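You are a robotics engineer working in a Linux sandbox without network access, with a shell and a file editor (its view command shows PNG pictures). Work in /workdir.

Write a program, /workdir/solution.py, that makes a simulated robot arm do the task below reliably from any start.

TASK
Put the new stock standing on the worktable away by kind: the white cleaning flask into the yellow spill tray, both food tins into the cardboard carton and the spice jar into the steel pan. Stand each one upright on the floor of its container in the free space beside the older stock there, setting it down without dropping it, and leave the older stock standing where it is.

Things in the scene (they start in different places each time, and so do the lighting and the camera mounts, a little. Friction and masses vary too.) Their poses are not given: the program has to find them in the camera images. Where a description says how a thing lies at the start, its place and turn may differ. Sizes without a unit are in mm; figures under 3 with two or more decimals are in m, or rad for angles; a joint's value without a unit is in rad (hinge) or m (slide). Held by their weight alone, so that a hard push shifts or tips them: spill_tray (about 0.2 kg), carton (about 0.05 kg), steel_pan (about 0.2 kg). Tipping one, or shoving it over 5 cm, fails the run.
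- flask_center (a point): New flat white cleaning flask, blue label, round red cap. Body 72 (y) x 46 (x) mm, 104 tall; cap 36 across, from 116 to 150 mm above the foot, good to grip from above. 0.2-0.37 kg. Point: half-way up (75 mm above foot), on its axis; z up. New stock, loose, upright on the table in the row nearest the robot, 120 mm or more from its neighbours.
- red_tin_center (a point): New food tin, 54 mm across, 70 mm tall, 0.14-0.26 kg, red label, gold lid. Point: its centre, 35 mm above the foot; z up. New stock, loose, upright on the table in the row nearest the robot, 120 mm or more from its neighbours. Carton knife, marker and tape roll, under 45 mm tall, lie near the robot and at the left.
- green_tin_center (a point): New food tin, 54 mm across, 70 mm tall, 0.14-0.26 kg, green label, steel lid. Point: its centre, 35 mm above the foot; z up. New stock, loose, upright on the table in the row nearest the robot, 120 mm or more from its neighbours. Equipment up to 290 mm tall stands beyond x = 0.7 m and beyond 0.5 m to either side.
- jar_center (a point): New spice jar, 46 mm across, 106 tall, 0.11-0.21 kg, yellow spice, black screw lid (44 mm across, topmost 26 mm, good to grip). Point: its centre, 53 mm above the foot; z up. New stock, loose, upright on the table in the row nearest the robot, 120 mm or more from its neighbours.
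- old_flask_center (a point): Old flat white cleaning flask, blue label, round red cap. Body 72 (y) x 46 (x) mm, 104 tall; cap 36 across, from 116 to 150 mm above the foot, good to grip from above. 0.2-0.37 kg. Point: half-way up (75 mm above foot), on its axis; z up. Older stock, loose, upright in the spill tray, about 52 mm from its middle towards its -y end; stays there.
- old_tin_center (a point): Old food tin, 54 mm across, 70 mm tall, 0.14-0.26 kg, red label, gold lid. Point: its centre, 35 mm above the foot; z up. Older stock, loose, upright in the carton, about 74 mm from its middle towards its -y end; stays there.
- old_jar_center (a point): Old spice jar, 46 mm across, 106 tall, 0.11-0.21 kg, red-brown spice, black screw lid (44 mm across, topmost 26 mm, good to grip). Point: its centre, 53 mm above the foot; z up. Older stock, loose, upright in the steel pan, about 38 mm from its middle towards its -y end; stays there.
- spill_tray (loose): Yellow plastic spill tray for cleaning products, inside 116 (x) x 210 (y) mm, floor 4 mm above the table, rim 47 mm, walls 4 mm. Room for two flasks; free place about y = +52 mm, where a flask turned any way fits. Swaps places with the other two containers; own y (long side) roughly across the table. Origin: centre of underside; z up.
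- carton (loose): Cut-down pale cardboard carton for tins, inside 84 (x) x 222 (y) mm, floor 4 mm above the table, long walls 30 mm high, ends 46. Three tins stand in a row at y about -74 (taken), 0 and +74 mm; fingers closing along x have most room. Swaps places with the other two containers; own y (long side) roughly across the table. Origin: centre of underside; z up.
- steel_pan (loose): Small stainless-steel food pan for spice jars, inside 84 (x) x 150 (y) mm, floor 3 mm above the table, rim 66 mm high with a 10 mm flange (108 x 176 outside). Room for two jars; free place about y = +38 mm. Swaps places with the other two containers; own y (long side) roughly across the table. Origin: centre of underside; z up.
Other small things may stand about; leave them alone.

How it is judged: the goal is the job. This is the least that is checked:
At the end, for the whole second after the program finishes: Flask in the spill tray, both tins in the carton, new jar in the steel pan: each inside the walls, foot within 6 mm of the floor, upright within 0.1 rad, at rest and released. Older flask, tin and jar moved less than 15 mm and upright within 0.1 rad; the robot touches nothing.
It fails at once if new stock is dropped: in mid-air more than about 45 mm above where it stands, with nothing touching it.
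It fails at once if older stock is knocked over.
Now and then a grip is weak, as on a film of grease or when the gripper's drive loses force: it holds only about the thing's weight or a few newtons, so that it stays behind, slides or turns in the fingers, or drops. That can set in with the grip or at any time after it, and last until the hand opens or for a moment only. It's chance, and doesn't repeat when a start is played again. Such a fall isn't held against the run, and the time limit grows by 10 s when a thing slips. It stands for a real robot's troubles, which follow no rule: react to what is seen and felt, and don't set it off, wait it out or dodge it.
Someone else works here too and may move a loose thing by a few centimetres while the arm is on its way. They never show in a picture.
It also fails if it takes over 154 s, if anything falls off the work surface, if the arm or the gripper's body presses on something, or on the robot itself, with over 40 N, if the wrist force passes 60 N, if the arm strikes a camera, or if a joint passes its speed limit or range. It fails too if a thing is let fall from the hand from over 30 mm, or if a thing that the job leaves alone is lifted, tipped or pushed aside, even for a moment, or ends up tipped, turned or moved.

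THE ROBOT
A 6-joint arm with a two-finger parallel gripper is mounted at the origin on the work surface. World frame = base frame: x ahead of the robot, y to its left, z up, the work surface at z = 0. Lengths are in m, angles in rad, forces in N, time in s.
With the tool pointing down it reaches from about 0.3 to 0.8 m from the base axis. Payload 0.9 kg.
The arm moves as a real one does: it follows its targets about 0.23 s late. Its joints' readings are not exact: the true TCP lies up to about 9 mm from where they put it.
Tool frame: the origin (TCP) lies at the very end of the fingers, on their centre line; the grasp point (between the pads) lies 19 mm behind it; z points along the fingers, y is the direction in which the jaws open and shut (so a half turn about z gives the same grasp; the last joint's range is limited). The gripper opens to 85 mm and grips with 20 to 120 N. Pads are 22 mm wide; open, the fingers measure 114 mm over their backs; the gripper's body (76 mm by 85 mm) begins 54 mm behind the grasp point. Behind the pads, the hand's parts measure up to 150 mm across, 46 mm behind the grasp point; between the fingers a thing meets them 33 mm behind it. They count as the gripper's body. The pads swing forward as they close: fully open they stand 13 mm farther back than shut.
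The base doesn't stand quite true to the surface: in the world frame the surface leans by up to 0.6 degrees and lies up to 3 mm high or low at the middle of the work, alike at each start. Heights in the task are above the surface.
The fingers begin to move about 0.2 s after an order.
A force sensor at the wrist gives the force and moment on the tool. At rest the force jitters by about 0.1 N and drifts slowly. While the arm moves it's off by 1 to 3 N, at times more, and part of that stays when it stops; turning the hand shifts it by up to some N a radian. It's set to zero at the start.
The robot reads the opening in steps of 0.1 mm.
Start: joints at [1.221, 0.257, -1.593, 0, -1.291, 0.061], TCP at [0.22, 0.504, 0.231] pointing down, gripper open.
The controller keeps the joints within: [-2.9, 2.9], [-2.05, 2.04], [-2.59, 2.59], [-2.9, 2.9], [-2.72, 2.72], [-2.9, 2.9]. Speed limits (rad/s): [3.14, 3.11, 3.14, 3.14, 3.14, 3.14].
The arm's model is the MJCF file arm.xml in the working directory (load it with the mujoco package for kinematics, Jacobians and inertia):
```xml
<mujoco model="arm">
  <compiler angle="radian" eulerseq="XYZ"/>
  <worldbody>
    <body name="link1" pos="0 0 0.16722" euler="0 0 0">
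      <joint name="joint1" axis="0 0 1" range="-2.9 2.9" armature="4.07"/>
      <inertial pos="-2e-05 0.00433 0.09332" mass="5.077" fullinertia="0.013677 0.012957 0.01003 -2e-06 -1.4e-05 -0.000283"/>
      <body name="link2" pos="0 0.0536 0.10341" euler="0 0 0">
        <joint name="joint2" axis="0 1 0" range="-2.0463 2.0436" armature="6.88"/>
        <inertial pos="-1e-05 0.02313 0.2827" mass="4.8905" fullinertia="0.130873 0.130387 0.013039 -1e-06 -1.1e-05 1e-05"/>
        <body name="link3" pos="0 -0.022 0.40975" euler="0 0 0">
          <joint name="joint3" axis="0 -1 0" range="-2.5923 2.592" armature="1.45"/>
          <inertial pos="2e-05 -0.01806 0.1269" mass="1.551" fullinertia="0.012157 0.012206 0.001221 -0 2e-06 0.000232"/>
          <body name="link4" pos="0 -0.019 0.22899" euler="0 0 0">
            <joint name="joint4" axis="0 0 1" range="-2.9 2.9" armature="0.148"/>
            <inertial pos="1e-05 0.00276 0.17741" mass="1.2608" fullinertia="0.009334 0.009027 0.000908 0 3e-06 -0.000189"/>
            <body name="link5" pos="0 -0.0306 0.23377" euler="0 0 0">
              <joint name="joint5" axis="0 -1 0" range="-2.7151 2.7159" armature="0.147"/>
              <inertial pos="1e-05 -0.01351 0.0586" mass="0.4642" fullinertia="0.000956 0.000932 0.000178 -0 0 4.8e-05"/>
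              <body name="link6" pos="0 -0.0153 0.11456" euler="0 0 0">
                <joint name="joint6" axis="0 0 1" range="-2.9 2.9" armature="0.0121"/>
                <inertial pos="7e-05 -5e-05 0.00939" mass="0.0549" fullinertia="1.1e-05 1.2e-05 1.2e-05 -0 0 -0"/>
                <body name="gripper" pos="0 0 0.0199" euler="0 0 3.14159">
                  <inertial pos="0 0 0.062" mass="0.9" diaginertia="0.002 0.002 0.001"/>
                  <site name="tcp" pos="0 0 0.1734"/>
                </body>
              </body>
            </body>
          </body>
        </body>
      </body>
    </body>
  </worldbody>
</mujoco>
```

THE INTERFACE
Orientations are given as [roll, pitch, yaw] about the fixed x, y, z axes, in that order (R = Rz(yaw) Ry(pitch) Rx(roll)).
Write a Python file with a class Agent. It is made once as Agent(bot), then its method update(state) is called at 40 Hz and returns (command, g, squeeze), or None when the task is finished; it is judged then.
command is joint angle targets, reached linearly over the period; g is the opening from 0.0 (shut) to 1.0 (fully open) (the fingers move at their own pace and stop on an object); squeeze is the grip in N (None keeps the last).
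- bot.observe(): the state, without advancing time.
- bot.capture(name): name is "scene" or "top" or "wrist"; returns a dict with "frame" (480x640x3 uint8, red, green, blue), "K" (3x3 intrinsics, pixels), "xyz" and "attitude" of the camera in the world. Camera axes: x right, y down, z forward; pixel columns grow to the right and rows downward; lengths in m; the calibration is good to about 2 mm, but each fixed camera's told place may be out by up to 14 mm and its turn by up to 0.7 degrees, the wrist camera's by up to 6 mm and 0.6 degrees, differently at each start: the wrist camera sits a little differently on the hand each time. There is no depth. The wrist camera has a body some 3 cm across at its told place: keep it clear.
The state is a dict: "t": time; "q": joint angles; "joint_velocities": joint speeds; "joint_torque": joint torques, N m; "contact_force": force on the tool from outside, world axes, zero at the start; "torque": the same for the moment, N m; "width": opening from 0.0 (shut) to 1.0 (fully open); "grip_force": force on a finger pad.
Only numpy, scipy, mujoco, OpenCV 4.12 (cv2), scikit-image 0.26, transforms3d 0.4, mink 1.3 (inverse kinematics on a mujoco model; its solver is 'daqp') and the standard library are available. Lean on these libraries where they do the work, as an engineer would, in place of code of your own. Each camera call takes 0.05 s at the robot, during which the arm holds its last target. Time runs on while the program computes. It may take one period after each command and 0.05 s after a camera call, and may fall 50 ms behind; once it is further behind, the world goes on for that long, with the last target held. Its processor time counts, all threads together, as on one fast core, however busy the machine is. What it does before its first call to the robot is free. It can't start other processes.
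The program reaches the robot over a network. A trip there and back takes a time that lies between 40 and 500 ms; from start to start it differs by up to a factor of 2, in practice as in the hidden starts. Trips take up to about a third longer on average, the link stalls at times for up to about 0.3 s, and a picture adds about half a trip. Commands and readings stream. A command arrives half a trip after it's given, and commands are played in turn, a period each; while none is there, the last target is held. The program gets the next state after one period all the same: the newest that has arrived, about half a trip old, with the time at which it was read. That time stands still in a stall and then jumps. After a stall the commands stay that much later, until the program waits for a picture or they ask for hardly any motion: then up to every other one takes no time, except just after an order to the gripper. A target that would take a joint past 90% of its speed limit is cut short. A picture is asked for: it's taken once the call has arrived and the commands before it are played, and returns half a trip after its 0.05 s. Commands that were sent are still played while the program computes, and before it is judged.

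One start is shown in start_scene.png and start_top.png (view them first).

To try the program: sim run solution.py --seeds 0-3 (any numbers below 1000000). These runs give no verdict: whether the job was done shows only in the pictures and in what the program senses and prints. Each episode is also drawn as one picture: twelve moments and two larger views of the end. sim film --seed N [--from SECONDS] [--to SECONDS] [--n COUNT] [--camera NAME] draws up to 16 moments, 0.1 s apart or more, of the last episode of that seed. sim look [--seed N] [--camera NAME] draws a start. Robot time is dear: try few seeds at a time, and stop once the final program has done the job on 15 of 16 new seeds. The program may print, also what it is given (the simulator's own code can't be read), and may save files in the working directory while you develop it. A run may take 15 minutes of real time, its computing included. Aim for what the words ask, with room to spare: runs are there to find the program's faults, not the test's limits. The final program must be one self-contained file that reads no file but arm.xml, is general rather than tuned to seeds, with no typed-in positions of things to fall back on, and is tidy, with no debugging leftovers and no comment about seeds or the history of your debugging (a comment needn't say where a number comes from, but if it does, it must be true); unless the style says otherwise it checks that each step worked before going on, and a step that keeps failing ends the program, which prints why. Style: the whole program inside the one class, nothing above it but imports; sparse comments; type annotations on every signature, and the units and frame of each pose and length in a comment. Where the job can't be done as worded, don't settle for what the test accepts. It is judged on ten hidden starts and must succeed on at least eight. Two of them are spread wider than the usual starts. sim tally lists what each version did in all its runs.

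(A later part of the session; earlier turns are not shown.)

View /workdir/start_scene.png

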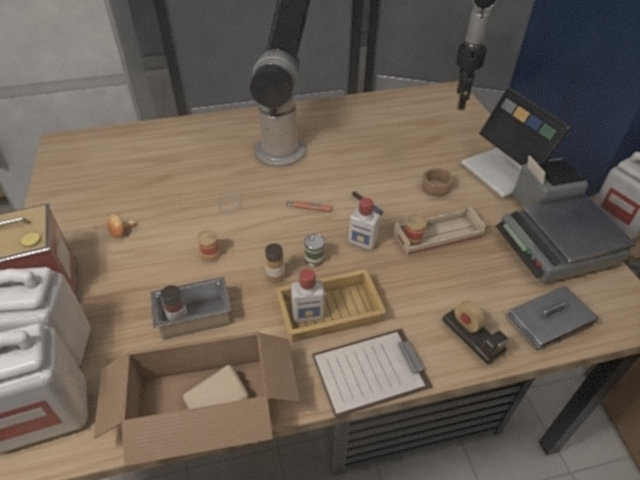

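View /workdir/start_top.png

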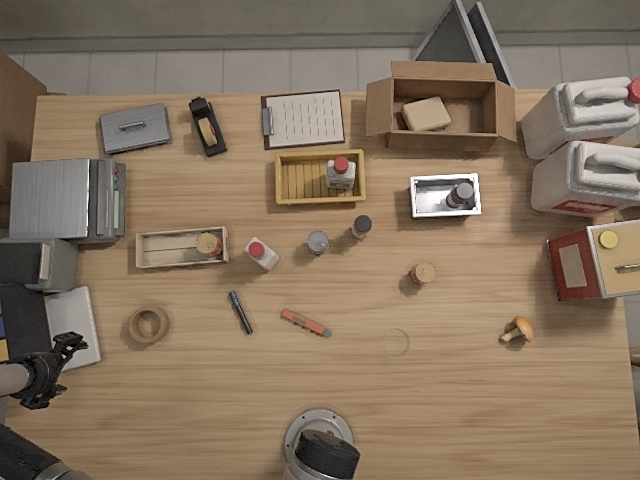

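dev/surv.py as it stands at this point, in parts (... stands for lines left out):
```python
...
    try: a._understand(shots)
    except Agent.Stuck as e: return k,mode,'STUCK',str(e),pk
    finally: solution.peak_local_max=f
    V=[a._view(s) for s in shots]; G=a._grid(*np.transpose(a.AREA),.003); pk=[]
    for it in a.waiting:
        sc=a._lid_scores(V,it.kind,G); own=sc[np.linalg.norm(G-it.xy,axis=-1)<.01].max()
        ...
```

```bash
cd /workdir; cat > solution.py <<'E'
from collections.abc import Callable, Generator, Sequence
from dataclasses import dataclass, replace
from typing import Any

import cv2
import mink
import mujoco
import numpy as np
from scipy.ndimage import binary_opening, gaussian_filter1d
from scipy.optimize import least_squares, minimize
from scipy.spatial import KDTree
from scipy.spatial.transform import Rotation
from scipy.special import expit
from skimage.feature import peak_local_max
from skimage.graph import route_through_array
from transforms3d.euler import euler2mat


class Agent:
    """Puts the new stock away, finding everything with the wrist camera.

    Lengths are in m, speeds in m/s, angles in rad, forces in N and times in s. Places are in
    the world frame as the joint readings give it, unless another frame is named.
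    - hand pose: the TCP's [x, y, z, yaw], tool down; the camera's side points along the yaw.
    - model pose: [x, y, z, yaw] of a thing's own frame.
    - outline: short edges, shaped (edge, end, xyz), in the thing's own frame.
    - route: rows of [x, y, least height of the carried foot above the table].
    """

    Steps = Generator[None, None, Any]  # yields once per control period

    class Stuck(Exception):
        """The job cannot go on."""

    class Retry(Exception):
        """A step failed and the hand is empty; the item can be tried again."""

    class Lost(Retry):
        """The same, but the item has to be looked for first."""

    @dataclass(frozen=True)
    class Kind:
        """A kind of stock. Lengths in m; heights are above its foot."""
        home: str
        lid: float       # radius of the top face
        height: float
        shoulder: float  # height of the body
        girth: float     # radius of the circle round the body
        hold: float      # height of the TCP in the grip
        marks: tuple     # (colour, radius, height); radius 0 is the top face

    @dataclass(frozen=True)
    class Shape:
        """A kind of container. Lengths in m, in its own frame."""
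        inner: tuple     # half sizes (x, y)
        outer: tuple
        floor: float
        rim: float       # height of the long walls
        ends: float      # height of the end walls
        old: str         # kind of the older stock
        old_y: float     # roughly where that stands

    @dataclass(eq=False)
    class Item:
        name: str
        kind: Any
        xy: np.ndarray   # axis, m, world

    @dataclass(eq=False)
    class Box:
        name: str
        shape: Any
        outline: np.ndarray
        xy: np.ndarray   # middle, m, world
        yaw: float       # rad, world

    @dataclass(eq=False)
    class View:
        K: np.ndarray
        tool: np.ndarray   # 4x4 tool pose at the exposure, m, world
        lab: np.ndarray
        sharp: np.ndarray  # per pixel: edge direction (two channels), and 1 if unhidden
        broad: np.ndarray  # the same, blurred for searching
        colours: dict      # per colour name: how well each pixel fits it, 0 to 1

    KINDS = {
        "flask": Kind("spill tray", 0.0176, 0.150, 0.110, 0.042, 0.119,
                      (("red", 0, 0.150), ("red", 0, 0.150), ("grey", 0.023, 0.098))),
        "jar": Kind("steel pan", 0.0217, 0.106, 0.106, 0.023, 0.079,
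                    (("grey", 0, 0.106), ("dark", 0, 0.106), ("dark", 0.022, 0.093))),
        "red tin": Kind("carton", 0.0268, 0.070, 0.070, 0.027, 0.034,
                        (("gold", 0, 0.070), ("red", 0.027, 0.032))),
        "green tin": Kind("carton", 0.0272, 0.070, 0.070, 0.027, 0.034,
                          (("grey", 0, 0.070), ("green", 0.027, 0.032))),
    }
    SHAPES = {
        "spill tray": Shape((0.058, 0.105), (0.0695, 0.118), 0.004, 0.047, 0.047, "flask", -0.052),
        "steel pan": Shape((0.042, 0.075), (0.054, 0.088), 0.003, 0.066, 0.066, "jar", -0.038),
        "carton": Shape((0.042, 0.111), (0.0455, 0.1145), 0.004, 0.030, 0.046, "red tin", -0.074),
    }
    TAPE_ROLL = (0.046, 0.037, 0.036)  # outer radius, inner radius, height, m

    # Hand poses (m, rad, world) whose pictures cover the work area from two directions.
    SURVEY = ((0.55, 0.26, 0.39, 0.0), (0.59, 0.0, 0.39, 0.0), (0.57, -0.28, 0.39, 0.0),
              (0.45, -0.31, 0.36, 1.5), (0.45, -0.11, 0.36, 1.5), (0.45, 0.09, 0.36, 1.5),
              (0.45, 0.27, 0.36, 1.5))
    AREA = ((0.20, -0.53), (0.78, 0.53))  # corners (x, y) of the area searched, m, world
    EQUIPMENT = (0.7, 0.5)  # tall things stand beyond this x and |y|, m, world
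    LANE_X = 0.33           # nearer the robot than this x, items are carried high, m, world

    PERIOD = 0.025    # s
    STROKE = 0.085    # full opening, m
    TIP_BACK = 0.013  # how far the open pads stand behind the TCP, m
    LET_GO = 0.014    # extra opening that frees an item, m
    SQUEEZE = 35.0    # N
    TRAVEL_Z = 0.19   # TCP above the table, clear of all stock, m
    CARRY_Z = 0.058   # foot of a carried item above the table, clear of the litter, m
    NUDGE = 0.054     # how far round its last place a thing is looked for, m
    YAW_LIMIT = 2.3   # hand's yaw either side of the arm's bearing, rad
    LID_SEEN = 0.25   # least scores that count as found
    BOX_SEEN = 0.20
    TRIES = 5

    def __init__(self, bot: Any) -> None:
        self.bot = bot
        model = mujoco.MjModel.from_xml_path("arm.xml")
        self.commanded = mink.Configuration(model)
        self.measured = mink.Configuration(model)
        self.task = mink.FrameTask("tcp", "site", position_cost=1.0, orientation_cost=1.0)
        self.state = bot.observe()
        self.commanded.update(np.array(self.state["q"]))
        tool = self._tool()
        self.pose = np.r_[tool[:3, 3], np.arctan2(tool[1, 0], tool[0, 0])]  # commanded hand pose
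        self.opening = self.STROKE     # commanded, m
        self.told_mount = np.eye(4)    # camera in the tool frame as the robot tells it, m
        self.mount = np.eye(4)         # the same after calibration
        self.exposure = 1.0            # gain that brings the table to a standard brightness
        self.table = np.zeros(3)       # table's z = table @ (1, x - 0.5, y), m, world
        self.litter = KDTree(np.zeros((0, 2)))  # spots that are not bare table, m, world
        self.boxes: dict[str, Agent.Box] = {}
        self.items: list[Agent.Item] = []
        self.waiting: list[Agent.Item] = []
        self.held: Agent.Item | None = None
        self.held_width = 0.0          # m
        self.held_lid = np.zeros(3)    # middle of the held lid when gripped, m, tool frame
        self.gripped_at = np.zeros(2)  # where the held item stood, m, world
        self.sag = 0.0                 # how far it has slid down since, m
        self.steps = self._job()

    def update(self, state: dict) -> tuple[np.ndarray, float, float] | None:
        self.state = state
        try:
            next(self.steps)
        except StopIteration:
            return None
        except self.Stuck as reason:
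            self._say(f"giving up: {reason}")
            return None
        return self.commanded.q, self.opening / self.STROKE, self.SQUEEZE

    def _say(self, text: str) -> None:
        print(f"{self.state['t']:6.1f} s  {text}")

    # ---- The job

    def _job(self) -> Steps:
        yield from self._survey()
        while self.waiting:
            item = min(self.waiting, key=self._awkwardness)
            yield from self._put_away(item)
            self.waiting.remove(item)
            self._say(f"the {item.name} stands in the {item.kind.home}")

    def _survey(self) -> Steps:
        self.told_mount = np.linalg.inv(self._tool()) @ self._told_pose(self.bot.capture("wrist"))
        yield from self._move([self._at_height(0.34)], 0.3)  # above the equipment, m, world
        shots = yield from self._photograph(np.array(self.SURVEY))
        try:
            self._understand(shots)
        except self.Stuck as reason:
            self._say(f"{reason}; looking again")
            shift = (-0.02, -0.06, 0.05, 0.0)  # m, world
            self._understand((yield from self._photograph(np.array(self.SURVEY[::-1]) + shift)))

    def _awkwardness(self, item: Item) -> float:
        """Tall items go first, unless they are hemmed in or must be lifted over others."""
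        room = self._best_yaw(item, item.xy, self._grip_opening(item), 0.0)[1]
        foot = self._way_to_box(item)[:, 2].max()
        return 20 * max(0.008 - room, 0) + foot - 0.5 * item.kind.height

    def _put_away(self, item: Item) -> Steps:
        for _ in range(self.TRIES):
            try:
                yield from self._pick(item)
                yield from self._bring(item)
                yield from self._place(item)
                return
            except self.Retry as reason:
                self._say(f"{item.name}: {reason}")
                if isinstance(reason, self.Lost):
                    yield from self._find_again(item)
                    if self._is_home(item):
                        return
        raise self.Stuck(f"the {item.name} failed {self.TRIES} times")

    def _pick(self, item: Item) -> Steps:
        kind = item.kind
        low = kind.height + 0.014  # TCP above the table for the last look, m
        self.opening = self._grip_opening(item)
        if np.linalg.norm(item.xy - self.pose[:2]) > 0.01 and self.TRAVEL_Z > low + 0.03:
            yield from self._hover(item, self.TRAVEL_Z)
        yield from self._hover(item, low)
        descent = [[*item.xy, self._ground_z(item.xy) + height, self.pose[3]]
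                   for height in (low - 0.004, kind.hold)]
        if (yield from self._move(descent, 0.07, self._force_guard(12.0))):
            self._hold_height()
            raise self.Lost("the fingers met something on the way down")
        yield from self._settle(0.002)
        yield from self._grip(item)

    def _hover(self, item: Item, height: float) -> Steps:
        """Brings the TCP over the item, `height` m above the table, and looks until it agrees."""
        for _ in range(self.TRIES):
            aim = item.xy.copy()
            yaw, room = self._best_yaw(item, aim, self.opening, self.pose[3])
            if room < 0.002:
                raise self.Stuck(f"no room for the fingers round the {item.name}")
            if abs(yaw - self.pose[3]) > 0.01 or np.linalg.norm(aim - self.pose[:2]) > 0.01:
                yield from self._rise()
                yield from self._move([[*aim, self._table_z(aim) + self.TRAVEL_Z, yaw]], 0.35)
                if height < self.TRAVEL_Z - 0.03:
                    yield from self._settle(0.01)
            yield from self._move([[*aim, self._table_z(aim) + height, yaw]], 0.15)
            if item not in self._track_stock([(yield from self._look())]):
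                raise self.Lost("not seen where it was")
            if np.linalg.norm(item.xy - aim) < 0.006:
                return
        raise self.Lost("does not stay put in the pictures")

    def _grip(self, item: Item) -> Steps:
        def closed() -> bool:
            return self.state["grip_force"] > 0.8 * self.SQUEEZE or self._width() < 0.01

        self.opening = 0.0
        yield from self._wait(closed, 1.6)
        self.held, self.held_width, self.sag = item, self._width(), 0.0
        if abs(self.held_width - 2 * item.kind.lid) > 0.006:
            yield from self._release(item)
            raise self.Lost(f"the fingers closed to {self.held_width * 1000:.0f} mm")
        self.held_lid = np.array([0.0, 0.0, item.kind.hold - item.kind.height])
        self.held_lid, score = self._lid_in_hand((yield from self._look()), (0.010, 0.002, 0.0))
        self.gripped_at = self._held_xy()
        if score < self.LID_SEEN or abs(self.held_lid[0]) > 0.007:
            yield from self._release(item)
            raise self.Retry("not seen squarely between the fingers")
        if self._weak():
            yield from self._release(item)
            raise self.Retry("the grip is weak")

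    def _bring(self, item: Item) -> Steps:
        """Carries the item up to its container, and checks where that stands."""
        box = self.boxes[item.kind.home]
        route = self._way_to_box(item)
        foot = route[:, 2].max()
        yield from self._lift(item, foot)
        view = yield from self._check_grip(item)
        yield from self._carry(item, route, self._viewing_yaw(view, box, route[-1, :2]))
        for extra in (0.0, 0.06):  # a second look is from higher up, m
            yield from self._lift(item, foot + extra)
            view = yield from self._check_grip(item)
            if self._track_box([view], box, self.NUDGE):
                self._track_stock([view])
                return
        yield from self._stand_aside(item)
        yield from self._look_round(box.xy)
        raise self.Retry(f"the {box.name} was not seen")

    def _place(self, item: Item) -> Steps:
        box = self.boxes[item.kind.home]
        for _ in range(self.TRIES):
            aim = self._slot(item)
            across = box.yaw + np.copysign(np.pi / 2, self.pose[3] - box.yaw)
            yaw, room = self._best_yaw(item, aim, self.held_width + self.LET_GO, across)
            if room < 0.002:
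                raise self.Stuck(f"no room for the fingers in the {box.name}")
            yield from self._carry(item, self._route(item, self.pose[:2], aim), yaw)
            view = yield from self._look()
            self._measure_sag(item, view)
            self._track_box([self._past_held(view)], box, self.NUDGE)
            if np.linalg.norm(self._slot(item) - aim) < 0.009:
                over = self._slot(item) + self.pose[:2] - self._held_xy()
                yield from self._move([[*over, *self.pose[2:]]], 0.05)
                if (yield from self._lower(item)):
                    break
                self._say(f"{item.name}: met something above the floor")
        else:
            raise self.Stuck(f"the {item.name} will not go down into the {box.name}")
        yield from self._release(item)
        yield from self._rise()
        if item not in self._track_stock([(yield from self._look())]) or not self._is_home(item):
            raise self.Lost(f"not standing in the {box.name}")

    def _find_again(self, item: Item) -> Steps:
        views = yield from self._look_round(item.xy)
        if not self._track_item(views, item, 0.15):
            raise self.Stuck(f"the {item.name} is not standing anywhere near; it may have toppled")
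        self._track_stock(views)

    # ---- Handling a held item

    def _lift(self, item: Item, foot: float) -> Steps:
        """Raises the item until its foot is `foot` m above the table."""
        z = self._table_z(self.pose[:2]) + foot + item.kind.hold + self.sag
        if z > self.pose[2] + 0.003:
            yield from self._move_held(item, [self._at_height(z)], 0.09)

    def _carry(self, item: Item, route: np.ndarray, yaw: float) -> Steps:
        """Takes the item along a route at one height, turning the hand to `yaw` on the way."""
        foot = route[:, 2].max()
        yield from self._lift(item, foot)
        z = self._table_z(route[:, :2]) + foot + item.kind.hold + self.sag
        yaws = np.linspace(self.pose[3], yaw, len(route) + 1)[1:]
        yield from self._move_held(item, np.c_[route[:, :2], z, yaws], 0.16)

    def _move_held(self, item: Item, poses: Sequence, speed: float) -> Steps:
        """Runs through hand poses; if the grip weakens over bare table, stands the item there."""
        def trouble() -> bool:
            return self._lost() or (self._weak() and self._can_stand(item))

        if not (yield from self._move(poses, speed, trouble)):
            yield from self._settle(0.006, trouble)
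        self._check_held(item)
        if trouble():
            # From this TCP height (m, world) the item would land as it left the fingers.
            low = self._table_z(self.pose[:2]) + item.kind.height + 0.004
            if low < self.pose[2]:
                yield from self._descend(low, 0.09, self._force_guard(7.0))
            self._measure_sag(item, (yield from self._look()))
            yield from self._stand_aside(item)
            raise self.Retry("the grip weakened")

    def _check_held(self, item: Item) -> None:
        item.xy = self._held_xy()
        if self._lost():
            item.xy, self.held = self._tool()[:2, 3], None
            raise self.Lost("slipped out of the fingers")

    def _measure_sag(self, item: Item, view: View) -> None:
        """Finds how far the item has slid down; if its lid is not seen, assumes all the way."""
        self._check_held(item)
        depth = -self.held_lid[2]
        lid, score = self._lid_in_hand(view, (0.001, 0.001, depth))
        self.sag = lid[2] + depth if score > self.LID_SEEN else depth

    def _check_grip(self, item: Item) -> Steps:
        """Returns a picture if the grip is sound; else stands the item down for a new grip."""
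        view = yield from self._look()
        self._measure_sag(item, view)
        if (self.sag > 0.0055 or self._weak()) and self._can_stand(item):
            yield from self._stand_aside(item)
            raise self.Retry(f"poor grip, slid {self.sag * 1000:.0f} mm")
        return self._past_held(view)

    def _stand_aside(self, item: Item) -> Steps:
        if not self._can_stand(item) or not (yield from self._lower(item)):
            raise self.Stuck(f"the {item.name} cannot be stood on the table here")
        yield from self._release(item)

    def _lower(self, item: Item) -> Steps:
        """Lowers the item until it stands. Returns False if it stopped short of the floor."""
        rest_z = self._ground_z(self._held_xy()) + item.kind.hold  # TCP height, m, world
        doubt, too_high = 0.007, 0.013  # m
        near_z = min(rest_z + self.sag + doubt, self.pose[2])
        if not (yield from self._descend(near_z, 0.06, self._force_guard(7.0))):
            yield from self._descend(rest_z - doubt, 0.006, self._force_guard(3.0))
        self._check_held(item)
        if self.pose[2] > rest_z + self.sag + too_high:
            self._measure_sag(item, (yield from self._look()))
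        return self.pose[2] <= rest_z + self.sag + too_high

    def _descend(self, z: float, speed: float, touched: Callable[[], bool]) -> Steps:
        """Takes the item down to TCP height z (m, world). Returns True if cut short."""
        def stop() -> bool:
            return touched() or self._lost()

        if not (yield from self._move([self._at_height(z)], speed, stop)):
            yield from self._settle(0.0025, stop)
        if stop():
            self._hold_height()
        return stop()

    def _release(self, item: Item) -> Steps:
        def free() -> bool:
            return self._width() > self.opening - 0.005

        self.opening = min(max(self._width(), 2 * item.kind.lid) + self.LET_GO, self.STROKE)
        yield from self._wait(free, 4.0)
        if not free():
            raise self.Stuck("the fingers do not open")
        self.held = None

    def _lost(self) -> bool:
        return self._width() < self.held_width - 0.008

    def _weak(self) -> bool:
        return self.state["grip_force"] < 0.7 * self.SQUEEZE

    def _held_xy(self) -> np.ndarray:
        """Axis of the held item at the commanded hand pose, m, world."""
        return self.pose[:2] + self._turned([self.held_lid[0], 0.0], self.pose[3])

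    # ---- Room for the item and the hand

    @staticmethod
    def _turned(xy: Sequence, yaw: float) -> np.ndarray:
        return np.asarray(xy) @ euler2mat(0, 0, yaw)[:2, :2].T

    @staticmethod
    def _grid(low: Sequence, high: Sequence, step: float) -> np.ndarray:
        axes = [np.arange(a, b + step / 2, step) for a, b in zip(low, high)]
        return np.stack(np.meshgrid(*axes, indexing="ij"), axis=-1)

    def _table_z(self, xy: np.ndarray) -> np.ndarray:
        """Height (m, world) of the table at xy (m, world)."""
        return self.table[0] + self.table[1] * (xy[..., 0] - 0.5) + self.table[2] * xy[..., 1]

    def _ground_z(self, xy: np.ndarray) -> np.ndarray:
        """Height (m, world) of the table, or of a container's floor, at xy (m, world)."""
        return self._table_z(xy) + sum(box.shape.floor * (self._gap(box, xy) < 0)
                                       for box in self.boxes.values())

    def _in_box(self, box: Box, xy: np.ndarray) -> np.ndarray:
        """xy (m, world) in the container's frame."""
        return self._turned(xy - box.xy, -box.yaw)

    def _gap(self, box: Box, xy: np.ndarray) -> np.ndarray:
        """Distance (m) from xy (m, world) to the container's outside; negative within."""
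        beyond = np.abs(self._in_box(box, xy)) - box.shape.outer
        return np.linalg.norm(np.maximum(beyond, 0), axis=-1) + np.minimum(beyond.max(-1), 0)

    def _obstacles(self, item: Item, xy: np.ndarray) -> list[tuple[np.ndarray, float]]:
        """For all but `item`: level distance from xy (m, world), and top above the table (m)."""
        found = []
        for other in self.items:
            if other is not item:
                distance = np.linalg.norm(xy - other.xy, axis=-1)
                foot = self._ground_z(other.xy) - self._table_z(other.xy)
                found.append((distance - other.kind.girth, foot + other.kind.shoulder))
                found.append((distance - other.kind.lid, foot + other.kind.height))
        for box in self.boxes.values():
            local = np.abs(self._in_box(box, xy))
            outside = np.maximum(self._gap(box, xy), 0)
            for axis, height in enumerate((box.shape.rim, box.shape.ends)):
                found.append((np.maximum(outside, box.shape.inner[axis] - local[..., axis]), height))
        return found

    def _room(self, item: Item, xy: np.ndarray, opening: float,
              yaws: Sequence) -> tuple[np.ndarray, np.ndarray]:
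        """Per yaw, for a hand holding the item at xy (m, world): its clearance from stock and
        containers, and a measure of how far it reaches over litter or equipment (both m)."""
        back = opening / 2 + 0.0145
        # Fingers, links, body, camera: (x from, x to, half y, height above TCP), m, hand's axes.
        slabs = ((-0.012, 0.012, back, 0.002), (-0.016, 0.016, back + 0.010, 0.030),
                 (-0.020, 0.020, 0.075, 0.050), (-0.040, 0.040, 0.045, 0.073),
                 (0.040, 0.098, 0.028, 0.120))
        hand = np.array([(x, y, z) for x0, x1, half, z in slabs for x in np.linspace(x0, x1, 3)
                         for y in np.linspace(-half, half, 9)])
        spots = np.array([xy + self._turned(hand[:, :2], yaw) for yaw in yaws])
        heights = hand[:, 2] + item.kind.hold + self._ground_z(xy) - self._table_z(xy)
        room = np.min([np.maximum(distance, heights - top).min(axis=1)
                       for distance, top in self._obstacles(item, spots)], axis=0)
        overhang = np.maximum(np.abs(spots) - self.EQUIPMENT, 0).max(axis=(1, 2))
        from_litter = self.litter.query(spots, distance_upper_bound=0.02)[0]
        from_litter = np.maximum(from_litter, heights - 0.045).min(axis=1)
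        return room, overhang + 6 * np.maximum(0.02 - from_litter, 0)

    def _best_yaw(self, item: Item, xy: np.ndarray, opening: float,
                  liked: float) -> tuple[float, float]:
        """Hand yaw for holding the item at xy (m, world), and the hand's clearance (m) there."""
        yaws = np.arctan2(xy[1], xy[0]) + np.linspace(-self.YAW_LIMIT, self.YAW_LIMIT, 47)
        yaws = np.r_[np.clip(liked, yaws[0], yaws[-1]), yaws]
        room, overhang = self._room(item, xy, opening, yaws)
        merit = np.minimum(room, 0.018) - 0.003 * np.abs(yaws - liked) - 0.1 * overhang
        merit[0] += 0.002
        return yaws[np.argmax(merit)], room[np.argmax(merit)]

    def _grip_opening(self, item: Item) -> float:
        """Opening (m) with which to come down round the item."""
        wide = 2 * item.kind.lid + 0.024
        return wide if self._best_yaw(item, item.xy, wide, 0.0)[1] > 0.008 else wide - 0.012

    def _viewing_yaw(self, view: View, box: Box, xy: np.ndarray) -> float:
        """Hand yaw from which most of the container shows, with the TCP moved to xy (m, world)."""
        yaws = np.arctan2(xy[1], xy[0]) + np.linspace(-2.0, 2.0, 21)
        here = np.r_[box.xy, self._table_z(box.xy), box.yaw]
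        shown = []
        for yaw in yaws:
            tool = view.tool.copy()
            tool[:3, :3], tool[:2, 3] = euler2mat(np.pi, 0.0, yaw), xy
            shown.append(self._support([replace(view, tool=tool)], box.outline, here)[1][0])
        effort = np.abs(yaws - self.pose[3]) + np.abs(np.abs(yaws - box.yaw) - np.pi / 2)
        overhang = np.maximum(np.abs(xy[1] + 0.1 * np.sin(yaws)) - self.EQUIPMENT[1], 0)
        return yaws[np.argmax(gaussian_filter1d(shown, 1.0) - 0.05 * effort - 10 * overhang)]

    def _can_stand(self, item: Item) -> bool:
        """Whether the held item could be put down right below."""
        xy, clear = self._held_xy(), item.kind.girth + 0.006
        if np.linalg.norm(xy - self.gripped_at) < 0.004:
            return True
        room = self._room(item, xy, self.held_width + self.LET_GO, [self.pose[3]])[0][0]
        return bool(room > 0.004 and self.litter.query(xy)[0] > clear
                    and all(distance > clear for distance, _ in self._obstacles(item, xy))
                    and all(self._gap(box, xy) > 0 for box in self.boxes.values()))

    def _slot(self, item: Item) -> np.ndarray:
        """Where (xy, m, world) the item belongs, sharing the free length evenly."""
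        box = self.boxes[item.kind.home]
        girth = item.kind.girth
        taken = max(self._in_box(box, other.xy)[1] + girth for other in self.items
                    if other not in self.waiting and other.kind.home == box.name)
        count = sum(other.kind.home == box.name for other in self.waiting)
        gap = (box.shape.inner[1] - taken - 2 * girth * count) / (count + 1)
        return box.xy + self._turned([0.0, taken + gap + girth], box.yaw)

    def _is_home(self, item: Item) -> bool:
        """Whether the item is within its container's walls, leaving room for any to follow."""
        box = self.boxes[item.kind.home]
        place = self._in_box(box, item.xy)
        last = sum(other.kind.home == box.name for other in self.waiting) == 1
        past_slot = place[1] - self._in_box(box, self._slot(item))[1]
        return bool(np.all(np.abs(place) + item.kind.lid < np.add(box.shape.inner, 0.002))
                    and (last or past_slot < 0.010))

    def _route(self, item: Item, start: np.ndarray, goal: np.ndarray) -> np.ndarray:
        """A low route from start to goal (xy, m, world), over bare table where it can be."""
        kind, cell = item.kind, 0.005  # m
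        known = np.array([start, goal] + [other.xy for other in self.items])
        low = np.minimum(known.min(axis=0), (self.LANE_X + cell, np.inf))
        grid = self._grid(low, known.max(axis=0) + cell, cell)
        from_ends = np.minimum(*(np.linalg.norm(grid - xy, axis=-1) for xy in (start, goal)))
        margin = np.where(from_ends < 0.02, 0.007, 0.013)  # m
        needed = np.where((grid[..., 0] < self.LANE_X) & (from_ends > 0.07), 0.13, self.CARRY_Z)
        from_litter = self.litter.query(grid, distance_upper_bound=kind.girth + 0.015)[0]
        cost = 1.0 + 3 * np.isfinite(from_litter)
        for distance, top in self._obstacles(item, grid):
            # How far above the foot the item or the hand first reaches out that far, m.
            reach = np.interp(distance - margin, (0.045, 0.075, 0.076, 0.100, 0.101),
                              kind.hold + np.array([0.0, 0.05, 0.12, 0.12, 1.0]))
            reach[distance < kind.girth + margin] = 0.0
            needed = np.maximum(needed, top + 0.012 - reach)
            cost += 3 * np.clip(1 - (distance - kind.girth) / 0.035, 0, 1)
        cost += (needed - self.CARRY_Z) / 0.001
        ends = [tuple(np.round((xy - low) / cell).astype(int)) for xy in (start, goal)]
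        cells = tuple(np.transpose(route_through_array(cost, *ends)[0]))
        path = gaussian_filter1d(grid[cells], 1.5, axis=0, mode="nearest")
        path[0], path[-1] = start, goal
        return np.c_[path, needed[cells]]

    def _way_to_box(self, item: Item) -> np.ndarray:
        """The item's route to its slot, cut short before it comes near the container."""
        route = self._route(item, item.xy, self._slot(item))
        near = self._gap(self.boxes[item.kind.home], route[:, :2]) < item.kind.girth + 0.02
        return route[:max(np.argmax(near), 1)]

    # ---- Motion

    def _tool(self) -> np.ndarray:
        """Measured tool pose, 4x4, m, world."""
        self.measured.update(np.array(self.state["q"]))
        return self.measured.get_transform_frame_to_world("tcp", "site").as_matrix()

    def _width(self) -> float:
        """Measured opening, m."""
        return self.state["width"] * self.STROKE

    def _at_height(self, z: float) -> np.ndarray:
        """The commanded hand pose with the TCP at z (m, world)."""
        return np.r_[self.pose[:2], z, self.pose[3]]

    def _force_guard(self, limit: float) -> Callable[[], bool]:
        """A test for an upward push on the hand of `limit` N more than now."""
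        before = self.state["contact_force"][2]

        def pushed() -> bool:
            return self.state["contact_force"][2] - before > limit

        return pushed

    def _aim(self, pose: np.ndarray) -> None:
        """Commands a hand pose (m, rad, world) close to the last."""
        self.pose = np.array(pose, float)
        turn = mink.SO3.from_matrix(euler2mat(np.pi, 0.0, pose[3]))
        self.task.set_target(mink.SE3.from_rotation_and_translation(turn, self.pose[:3]))
        for _ in range(2):
            step = mink.solve_ik(self.commanded, [self.task], 1.0, "daqp", damping=1e-6)
            self.commanded.integrate_inplace(step, 1.0)

    def _move(self, poses: Sequence, speed: float, stop: Callable[[], bool] | None = None) -> Steps:
        """Runs through hand poses (m, rad, world) at `speed` m/s. Returns True if stopped."""
        poses = np.vstack([self.pose, poses])
        if np.allclose(poses, self.pose, atol=1e-4):
            return False
        change = np.diff(poses, axis=0)
        turn_rate, ease = 1.3, 0.02 + 0.25 * speed  # rad/s, s
        spans = np.maximum(np.linalg.norm(change[:, :3], axis=1) / speed,
                           np.abs(change[:, 3]) / turn_rate)
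        times = np.r_[0.0, np.cumsum(spans + 1e-6)]
        ticks = np.arange(-2.5 * ease, times[-1] + 2.5 * ease, self.PERIOD)
        track = np.transpose([np.interp(ticks, times, values) for values in poses.T])
        track = gaussian_filter1d(track, ease / self.PERIOD, axis=0, mode="nearest", truncate=2.5)
        for pose in [*track, poses[-1]]:
            if stop and stop():
                return True
            self._aim(pose)
            yield
        return False

    def _hold_height(self) -> None:
        """Takes back the part of a descent that the arm has not yet made."""
        self._aim(self._at_height(self._tool()[2, 3]))

    def _rise(self) -> Steps:
        z = self._table_z(self.pose[:2]) + self.TRAVEL_Z
        if self.pose[2] < z - 0.005:
            yield from self._move([self._at_height(z)], 0.2)

    def _wait(self, done: Callable[[], bool], longest: float) -> Steps:
        for _ in range(round(longest / self.PERIOD)):
            if done():
                return
            yield

    def _settle(self, tolerance: float, stop: Callable[[], bool] | None = None) -> Steps:
        """Waits until the hand is within `tolerance` m of its target."""
        target = self.commanded.get_transform_frame_to_world("tcp", "site").as_matrix()
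        probes = np.array([[0.0, 0.0, 0.0, 1.0], [0.08, 0.0, 0.0, 1.0]]).T  # m, tool frame

        def done() -> bool:
            error = np.linalg.norm((self._tool() - target) @ probes, axis=0).max()
            return error < tolerance or bool(stop and stop())

        yield from self._wait(done, 2.0)

    # ---- Taking pictures

    def _photograph(self, poses: np.ndarray) -> Steps:
        """Returns a raw wrist picture from each of the hand poses (m, rad, world)."""
        shots = []
        for pose in poses:
            yield from self._move([pose], 0.35)
            yield from self._settle(0.006)
            shots.append(self.bot.capture("wrist"))
        return shots

    def _look(self) -> Steps:
        yield from self._settle(0.004)
        view = self._view(self.bot.capture("wrist"))
        yield  # for readings as new as the picture
        return view

    def _look_round(self, xy: np.ndarray) -> Steps:
        """Returns two views from high over xy (m, world), and updates the containers there."""
        yield from self._rise()
        self.opening = self.STROKE
        views = []
        for turn in (-0.6, 0.6):
            yield from self._move([[*xy, 0.30, np.arctan2(xy[1], xy[0]) + turn]], 0.3)
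            views.append((yield from self._look()))
        for box in self.boxes.values():
            if self._gap(box, xy) < 0.05:
                self._track_box(views, box, self.NUDGE)
        return views

    @staticmethod
    def _told_pose(shot: dict) -> np.ndarray:
        """Camera pose, 4x4, m, world."""
        pose = np.eye(4)
        pose[:3, :3], pose[:3, 3] = euler2mat(*shot["attitude"]), shot["xyz"]
        return pose

    @staticmethod
    def _project(K: np.ndarray, camera: np.ndarray, points: Sequence) -> np.ndarray:
        """Pixels of points (m) given in the same frame as the camera's 4x4 pose."""
        matrix = K @ np.linalg.inv(camera)[:3]
        pixels = cv2.perspectiveTransform(np.float32(points).reshape(1, -1, 3), matrix)
        return pixels.reshape(*np.shape(points)[:-1], 2)

    def _pixels(self, view: View, points: np.ndarray) -> np.ndarray:
        """Pixels of points (m, world)."""
        return self._project(view.K, view.tool @ self.mount, points)

    def _view(self, shot: dict, masked: bool = True) -> View:
        rgb = np.float32(shot["frame"]) * np.float32(self.exposure / 255)
        lab = cv2.GaussianBlur(cv2.cvtColor(np.minimum(rgb, 1), cv2.COLOR_RGB2Lab), (0, 0), 0.8)
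        weighted = lab * np.float32([1, 2, 2])
        dx, dy = (cv2.Sobel(weighted, -1, *order, scale=1 / 8) for order in ((1, 0), (0, 1)))
        xx, yy, xy = (np.einsum("ijk,ijk->ij", a, b) for a, b in ((dx, dx), (dy, dy), (dx, dy)))
        unhidden = self._unhidden(shot) if masked else np.ones_like(xx)
        # Edge direction as a doubled angle, so that its sign drops out; strong edges saturate.
        strength = np.sqrt(xx + yy) + 1e-3
        faint = 0.045 * (cv2.blur(lab[..., 0], (25, 25)) + 15)
        weight = unhidden / (strength * (strength + faint))
        sharp = cv2.merge([(xx - yy) * weight, 2 * xy * weight, unhidden])
        light, a, b = cv2.split(cv2.blur(lab, (3, 3)))
        chroma = cv2.magnitude(a, b)
        grey = expit((11 - chroma) / 1.5)
        colours = {"red": expit((a - 15) / 2) * expit((a - 0.75 * b) / 3),
                   "green": expit((-a - 2) / 1.5),
                   "gold": expit((0.22 * b - a) / 0.5) * expit((chroma - 18) / 2),
                   "grey": grey,
                   "dark": grey * expit((42 - light) / 4)}
        return self.View(np.array(shot["K"]), self._told_pose(shot) @ np.linalg.inv(self.told_mount),
                         lab, sharp, cv2.GaussianBlur(sharp, (0, 0), 1.6),
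                         {name: value * unhidden for name, value in colours.items()})

    def _unhidden(self, shot: dict) -> np.ndarray:
        """1 for the pixels that the hand does not cover."""
        inner = self._width() / 2
        tip = -self.TIP_BACK * (self._width() / self.STROKE) ** 2.7
        # Each part is the hull of rectangles (half x, y from, y to, z), m, tool frame.
        pad = ((0.012, inner - 0.001, inner + 0.010, tip + 0.001),
               (0.012, inner - 0.001, inner + 0.024, tip - 0.038))
        links = ((0.016, inner + 0.002, inner + 0.036, tip - 0.040), (0.020, 0.010, 0.080, -0.090))
        palm = ((0.022, 0.0, 0.044, -0.082), (0.030, 0.0, 0.044, -0.110))
        mask = np.ones(shot["frame"].shape[:2], np.float32)
        for part in (pad, links, palm):
            for side in (-1, 1):
                corners = [(x, side * y, z) for half, *span, z in part
                           for x in (-half, half) for y in span]
                hull = cv2.convexHull(np.int32(self._project(shot["K"], self.mount, corners)))
                cv2.fillConvexPoly(mask, hull, 0.0)
        return mask

    def _past_held(self, view: View) -> View:
        """The view with the held item's edges blanked out."""
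        kind = self.held.kind
        levels = ((kind.girth, 0.0), (kind.girth, kind.shoulder), (kind.lid, kind.height))
        body = self.held_lid + np.concatenate(  # m, tool frame
            [self._ring(radius + 0.002, kind.height - height)[:, 0] for radius, height in levels])
        hull = cv2.convexHull(np.int32(self._project(view.K, self.mount, body)))
        return replace(view, sharp=cv2.fillConvexPoly(view.sharp.copy(), hull, 0),
                       broad=cv2.fillConvexPoly(view.broad.copy(), hull, 0))

    # ---- Matching outlines to pictures

    @staticmethod
    def _line(start: tuple, end: tuple, count: int) -> np.ndarray:
        points = np.linspace(start, end, count + 1)
        return np.stack([points[:-1], points[1:]], axis=1)

    @staticmethod
    def _ring(radius: float, z: float, count: int = 40) -> np.ndarray:
        angles = np.linspace(0, 2 * np.pi, count, endpoint=False)[:, None] + (-0.03, 0.03)
        return np.dstack([radius * np.cos(angles), radius * np.sin(angles), np.full_like(angles, z)])

    def _box_outline(self, shape: Shape) -> np.ndarray:
        lines = []
        for x, y in (shape.inner, shape.outer):
            for side in (-1, 1):
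                lines.append(self._line((side * x, -y, shape.rim), (side * x, y, shape.rim), 12))
                lines.append(self._line((-x, side * y, shape.ends), (x, side * y, shape.ends), 8))
        return np.concatenate(lines)

    def _standing(self, xy: np.ndarray) -> np.ndarray:
        """Model poses of things standing at xy (m, world)."""
        xy = np.reshape(xy, (-1, 2))
        return np.c_[xy, self._ground_z(xy), np.zeros(len(xy))]

    def _support(self, views: list[View], outline: np.ndarray, poses: np.ndarray,
                 broad: bool = False) -> tuple[np.ndarray, np.ndarray]:
        """How well the outline lies on edges at each model pose, and how much of it is in view."""
        poses = np.float32(np.atleast_2d(poses))[:, None, None, :]
        x, y, z = np.float32(outline).transpose(2, 0, 1)
        cos, sin = np.cos(poses[..., 3]), np.sin(poses[..., 3])
        points = np.stack([cos * x - sin * y + poses[..., 0], sin * x + cos * y + poses[..., 1],
                           z + poses[..., 2]], axis=-1)
        total, seen = 0.0, 0.0
        for view in views:
            ends = self._pixels(view, points)
            along = ends[:, :, 1] - ends[:, :, 0]
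            du, dv = along[..., 0], along[..., 1]
            edge = cv2.remap(view.broad if broad else view.sharp, ends[:, :, 0] + along / 2,
                             None, cv2.INTER_LINEAR)
            match = edge[..., 0] * (dv * dv - du * du) - edge[..., 1] * 2 * du * dv
            total = total + (match / (du * du + dv * dv + 1e-9)).mean(axis=1)
            seen = seen + edge[..., 2].mean(axis=1)
        return total / (seen + 0.15), seen

    def _colour_match(self, views: list[View], kind: Kind, feet: np.ndarray) -> np.ndarray:
        """How well (0 to 1) the colours fit this kind standing at each of feet (xyz, m, world)."""
        matches = []
        for colour, radius, height in kind.marks:
            total, seen = 0.0, 0.0
            for view in views:
                sight = (view.tool @ self.mount)[:3, 3] - feet - (0, 0, height)
                level = np.linalg.norm(sight[:, :2], axis=1, keepdims=True) + 1e-6
                if radius:
                    offsets = (radius * sight * (1, 1, 0) / level)[:, None]
                    weight = np.clip(level / sight[:, 2:] * 4 - 1.3, 0, 1)  # pale if glancing
                else:
                    offsets, weight = self._ring(0.7 * kind.lid, 0.0, 6)[:, 0], 1.0
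                pixels = self._pixels(view, feet[:, None] + offsets + (0, 0, height))
                value = cv2.remap(view.colours[colour], pixels, None, cv2.INTER_LINEAR)
                shown = cv2.remap(view.sharp, pixels, None, cv2.INTER_NEAREST)[..., 2]
                total, seen = total + (weight * value).mean(1), seen + (weight * shown).mean(1)
            matches.append((total + 0.05) / (seen + 0.1))
        return np.mean(matches, axis=0)

    def _refine(self, views: list[View], outline: np.ndarray, pose: np.ndarray,
                axes: np.ndarray) -> tuple[np.ndarray, float]:
        """Best model pose near `pose`, and its score; rows of `axes` are the free steps."""
        def misfit(steps: np.ndarray) -> float:
            return 0.001 * steps @ steps - self._support(views, outline, pose + steps @ axes)[0][0]

        simplex = np.r_[np.zeros((1, len(axes))), np.eye(len(axes))]
        best = minimize(misfit, simplex[0], method="Nelder-Mead",
                        options={"initial_simplex": simplex, "xatol": 0.1, "fatol": 0.01})
        return pose + best.x @ axes, -best.fun

    def _lid_scores(self, views: list[View], kind: Kind, xy: np.ndarray) -> np.ndarray:
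        """Rough score for this kind standing at each of xy (m, world)."""
        poses = self._standing(xy)
        parts = np.array_split(poses, len(poses) // 30000 + 1)  # cv2.remap limits the rows
        colour = np.concatenate([self._colour_match(views, kind, part[:, :3]) for part in parts])
        likely = np.argsort(-colour)[:12000]
        edges = self._support(views, self._ring(kind.lid, kind.height, 24), poses[likely], True)[0]
        scores = np.zeros(len(poses))
        scores[likely] = edges * (0.3 + 0.7 * colour[likely])
        return scores.reshape(xy.shape[:-1])

    def _fit_lid(self, views: list[View], kind: Kind, xy: np.ndarray,
                 reach: float) -> tuple[np.ndarray, float]:
        """Best place (xy, m, world) for this kind's lid within `reach` m of xy, and its score."""
        ring = self._ring(kind.lid, kind.height)
        poses = self._standing(self._grid(xy - reach, xy + reach, 0.0015))
        start = poses[np.argmax(self._support(views, ring, poses, True)[0])]
        pose, edges = self._refine(views, ring, start, 0.001 * np.eye(4)[:2])
        return pose[:2], edges * (0.5 + 0.5 * self._colour_match(views, kind, pose[None, :3])[0])

    def _fit_box(self, views: list[View], outline: np.ndarray,
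                 poses: np.ndarray) -> tuple[np.ndarray, float]:
        """Best model pose for a container's outline near any of `poses`, and its score."""
        starts = poses[np.argsort(-self._support(views, outline, poses, True)[0])[:3]]
        axes = np.diag([0.001, 0.001, 0, 0.01])[[0, 1, 3]]
        fits = [self._refine(views, outline, start, axes) for start in starts]
        return fits[np.argmax([score for _, score in fits])]

    def _lid_in_hand(self, view: View, reach: tuple) -> tuple[np.ndarray, float]:
        """Middle of the held lid (m, tool frame) and its score; reach is (+-x, +-y, +z) in m."""
        low = self.held_lid - (reach[0], reach[1], 0.0)
        lids = self._grid(low, self.held_lid + reach, 0.001).reshape(-1, 3)
        poses = np.c_[lids @ view.tool[:3, :3].T + view.tool[:3, 3], np.zeros(len(lids))]
        scores = self._support([view], self._ring(self.held.kind.lid, 0.0), poses)[0]
        return lids[np.argmax(scores)], scores.max()

    # ---- Finding and following things

    def _understand(self, shots: list[dict]) -> None:
        self.items, self.waiting, self.boxes = [], [], {}
        self.exposure = 120 / np.median([shot["frame"][:280:4, ::4, 1] for shot in shots])
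        self._calibrate_on_pads(shots)
        views = [self._view(shot) for shot in shots]
        self._find_everything(views)
        self._calibrate_on_lids(views)
        for box in self.boxes.values():
            self._track_box(views, box, 0.0)
        self._map_litter(views)

    def _calibrate_on_pads(self, shots: list[dict]) -> None:
        """Shifts the camera's mount so that the open pads appear where they are."""
        self.mount = self.told_mount.copy()
        still = {**shots[0], "frame": np.median([shot["frame"] for shot in shots], axis=0)}
        view = replace(self._view(still, masked=False), tool=np.eye(4))
        edges = []
        for side in (-1, 1):
            x, y, z = 0.0105, side * self.STROKE / 2, -self.TIP_BACK  # a pad's tip, m, tool frame
            edges += [self._line((-0.009, y, z), (0.009, y, z), 10),
                      self._line((x, y + side * 0.001, z), (x, y + side * 0.006, z), 10),
                      self._line((-x, y, z - 0.002), (-x, y, z - 0.025), 10)]
        pads = np.concatenate(edges)
        spread = np.array([0.010, 0.010, 0.010, 0.0])  # m, tool frame
        shifts = self._grid(-spread, spread, 0.001).reshape(-1, 4)
        start = shifts[np.argmax(self._support([view], pads, shifts, True)[0])]
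        shift, score = self._refine([view], pads, start, 0.0005 * np.eye(4)[:3])
        if score < self.LID_SEEN:
            raise self.Stuck("the finger pads are not seen in the wrist camera")
        self.mount[:3, 3] -= shift[:3]

    def _find_everything(self, views: list[View]) -> None:
        grid = self._grid(*self.AREA, 0.003)
        lids = []
        for name, kind in self.KINDS.items():
            scores = self._lid_scores(views, kind, grid)
            for peak in peak_local_max(scores, 8, num_peaks=8, exclude_border=False):
                lids.append((scores[tuple(peak)], name, tuple(grid[tuple(peak)])))
        for name, shape in self.SHAPES.items():
            self._find_box(views, name, np.array([xy for _, kind, xy in lids if kind == shape.old]))
        new: dict[str, Agent.Item] = {}
        for score, name, xy in sorted(lids, reverse=True):
            if (name not in new and score > 0.6 * self.LID_SEEN
                    and all(self._gap(box, xy) > 0.015 for box in self.boxes.values())
                    and all(np.linalg.norm(xy - item.xy) > 0.045 for item in new.values())):
                new[name] = self.Item(name, self.KINDS[name], np.array(xy))
        for name in self.KINDS:
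            if name not in new:
                raise self.Stuck(f"the new {name} was not found")
            self.items.append(new[name])
            self.waiting.append(new[name])

    def _find_box(self, views: list[View], name: str, lids: np.ndarray) -> None:
        """Finds the container round whichever of the lids (xy, m, world) is its older stock."""
        shape = self.SHAPES[name]
        outline = self._box_outline(shape)
        places = self._grid((-0.012, shape.old_y - 0.012), (0.012, shape.old_y + 0.012), 0.004)
        to_middle = np.array([(*xy, 0.0, yaw) for yaw in np.linspace(-0.6, 0.6, 25)
                              for xy in -self._turned(places.reshape(-1, 2), yaw)])
        poses = [to_middle + (*xy, 0.0, 0.0) for xy in lids]
        scores = [self._support(views, outline[::2], each, True)[0] for each in poses]
        if scores:
            best = np.argmax(np.max(scores, axis=1))
            pose, score = self._fit_box(views, outline, poses[best][np.argsort(-scores[best])[:20]])
            if score > self.BOX_SEEN:
                self.boxes[name] = self.Box(name, shape, outline, pose[:2], pose[3])
                self.items.append(self.Item(f"old {shape.old}", self.KINDS[shape.old], lids[best]))
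                return
        raise self.Stuck(f"the {name} with its older stock was not found")

    def _calibrate_on_lids(self, views: list[View]) -> None:
        """Solves for the camera's turn, the table's plane and the items' places together."""
        sightings = []
        for index, item in enumerate(self.items):
            ring = self._ring(item.kind.lid, item.kind.height)
            for view in views:
                if self._support([view], ring, self._standing(item.xy))[1] > 0.9:
                    xy, score = self._fit_lid([view], item.kind, item.xy, 0.009)
                    if score > self.LID_SEEN:
                        lid = np.r_[xy, self._ground_z(xy) + item.kind.height]
                        sightings.append((index, view, self._pixels(view, lid)))
        start, tips = self.mount, np.array([0.0, 0.0, -self.TIP_BACK])  # m, tool frame
        places = np.array([item.xy for item in self.items])

        def misfit(unknowns: np.ndarray) -> np.ndarray:
            """Adopts the unknowns, each in units of its likely size, and returns the errors."""
            x = unknowns - 10  # kept off zero, as the solver's difference steps are relative
            turn = np.eye(4)
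            turn[:3, :3] = Rotation.from_rotvec(0.005 * x[:3]).as_matrix()
            turn[:3, 3] = tips - turn[:3, :3] @ tips
            self.mount, self.table = turn @ start, x[3:6] * (0.005, 0.008, 0.008)
            for item, xy in zip(self.items, places + 0.01 * x[6:].reshape(-1, 2)):
                item.xy = xy
            lids = [np.r_[it.xy, self._ground_z(it.xy) + it.kind.height] for it in self.items]
            errors = [self._pixels(view, lids[index]) - pixel for index, view, pixel in sightings]
            return np.r_[np.ravel(errors) / 0.6, 0.7 * x]

        misfit(least_squares(misfit, np.full(6 + places.size, 10.0), loss="soft_l1",
                             diff_step=1e-3, max_nfev=15).x)

    def _map_litter(self, views: list[View]) -> None:
        """Notes the spots of the table that no picture shows as bare wood."""
        grid = self._grid(*self.AREA, 0.004)
        points = np.dstack([grid, self._table_z(grid)])
        bare, seen = np.zeros((2, *grid.shape[:2]), bool)
        for view in views:
            pixels = self._pixels(view, points)
            shown = cv2.remap(view.sharp, pixels, None, cv2.INTER_NEAREST)[..., 2] > 0.5
            tint = cv2.remap(view.lab, pixels, None, cv2.INTER_LINEAR)[..., 1:]
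            bare |= shown & (np.linalg.norm(tint - np.median(tint[shown], axis=0), axis=-1) < 8)
            seen |= shown
        for item in self.items:
            bare |= np.linalg.norm(grid - item.xy, axis=-1) < item.kind.girth + 0.006
        for box in self.boxes.values():
            bare |= self._gap(box, grid) < 0.012
        litter = binary_opening(seen & ~bare, np.ones((2, 2)))
        # The tape roll has the colour of the wood, so it is found by its rims.
        outer, inner, height = self.TAPE_ROLL
        rims = np.concatenate([self._ring(outer, height, 12), self._ring(inner, height, 12)])
        left = grid[:, grid[0, :, 1] > 0.2]
        scores = self._support(views, rims, self._standing(left), True)[0].reshape(left.shape[:2])
        for peak in peak_local_max(scores, 10, 0.22, num_peaks=2, exclude_border=False):
            litter |= np.linalg.norm(grid - left[tuple(peak)], axis=-1) < outer + 0.003
        self.litter = KDTree(grid[litter])

    def _track_stock(self, views: list[View]) -> list[Item]:
        """Updates the places of the items in view, and returns those that were found."""
        return [item for item in self.items if item is not self.held
                and self._track_item(views, item, self.NUDGE if item in self.waiting else 0.0)]

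    def _track_item(self, views: list[View], item: Item, reach: float) -> bool:
        """Looks for the item where it was, and up to `reach` m away."""
        kind = item.kind
        if self._support(views, self._ring(kind.lid, kind.height), self._standing(item.xy))[1] < 0.75:
            return False
        xy, score = self._fit_lid(views, kind, item.xy, 0.0045)
        if reach:
            grid = self._grid(item.xy - reach, item.xy + reach, 0.002).reshape(-1, 2)
            for other in self.items:
                if other is not item and other is not self.held:
                    grid = grid[np.linalg.norm(grid - other.xy, axis=1) > 0.042]
            far_xy, far_score = self._fit_lid(
                views, kind, grid[np.argmax(self._lid_scores(views, kind, grid))], 0.003)
            if far_score > max(score, self.LID_SEEN) + 0.04:
                xy, score = far_xy, far_score
        if score > self.LID_SEEN:
            item.xy = xy
        return score > self.LID_SEEN

    def _track_box(self, views: list[View], box: Box, reach: float) -> bool:
        """Looks for the container with its stock where it was, and up to `reach` m away."""
        inside = [(item, self._in_box(box, item.xy)) for item in self.items
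                  if item is not self.held and self._gap(box, item.xy) < 0]
        outline = np.concatenate([box.outline] + [
            self._ring(item.kind.lid, item.kind.height, 20) + (*place, box.shape.floor)
            for item, place in inside])
        here = np.r_[box.xy, self._table_z(box.xy), box.yaw]

        def search(shift: float, step: float, turns: np.ndarray) -> tuple[np.ndarray, float]:
            offsets = self._grid((-shift, -shift, 0, 0), (shift, shift, 0, 0), step).reshape(-1, 4)
            poses = np.concatenate([here + offsets + (0, 0, 0, turn) for turn in turns])
            return self._fit_box(views, outline, poses)

        if self._support(views, outline, here)[1] < 0.25:
            return False
        pose, score = search(0.006, 0.0015, np.linspace(-0.024, 0.024, 5))
        if reach and score < 1.6 * self.BOX_SEEN:
            far_pose, far_score = search(reach, 0.003, np.linspace(-0.225, 0.225, 11))
            if far_score > max(score, self.BOX_SEEN) + 0.07:
                pose, score = far_pose, far_score
        if score < self.BOX_SEEN:
            return False
        box.xy, box.yaw = pose[:2], pose[3]
        for item, place in inside:
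            item.xy = box.xy + self._turned(place, box.yaw)
        return True
E
sed -i 's/G=a._grid(\*np.transpose(a.AREA),.003)/G=a._grid(*a.AREA,.003)/' dev/surv.py
awk 'length>101' solution.py; python -m pyflakes solution.py 2>/dev/null
OMP_NUM_THREADS=1 python dev/surv.py 0 2 9 103 109 112 117 119 121 124 126
python dev/boxes.py 103 109 112 117 119 121 124 126 | awk '{print}' | grep -v 'gap -' | tail -50
cat > dev/lid2.py <<'E'
from show import *
# a waiting item's remembered place is displaced; is it found again from the recorded hover pictures?
rng=np.random.default_rng(1); res={}
for k in sys.argv[1:]:
  D=loadrun(k)
  for x in D['shots'][8:]:
    a=restore(D,x)
    if a.held: continue
    v=a._view(x['shot'])
    for it in a.waiting:
      if np.linalg.norm(it.xy-a.pose[:2])>.006 or a._ground_z(it.xy)>a._table_z(it.xy): continue
      true=it.xy.copy(); s=a._fit_lid([v],it.kind,true,.003)[1]
      for j in range(4):
        th=rng.uniform(0,6.3); it.xy=true+rng.uniform(.008,.04)*np.array([np.cos(th),np.sin(th)]); ok=a._track_item([v],it,a.NUDGE)
        res.setdefault(it.name,[]).append((np.linalg.norm(it.xy-true) if ok else -1,s))
      it.xy=true
for n,r in res.items():
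    r=np.array(r); print(n,len(r),'good',np.mean((r[:,0]>=0)&(r[:,0]<.002)).round(2),'none',np.mean(r[:,0]<0).round(2),'wrong',r[r[:,0]>=.002,0]*1000,'min score',r[:,1].min().round(2))
E
python dev/lid2.py 1 7 8 9 10 11 12 13 103 109 112 117 119 121 124 126
```

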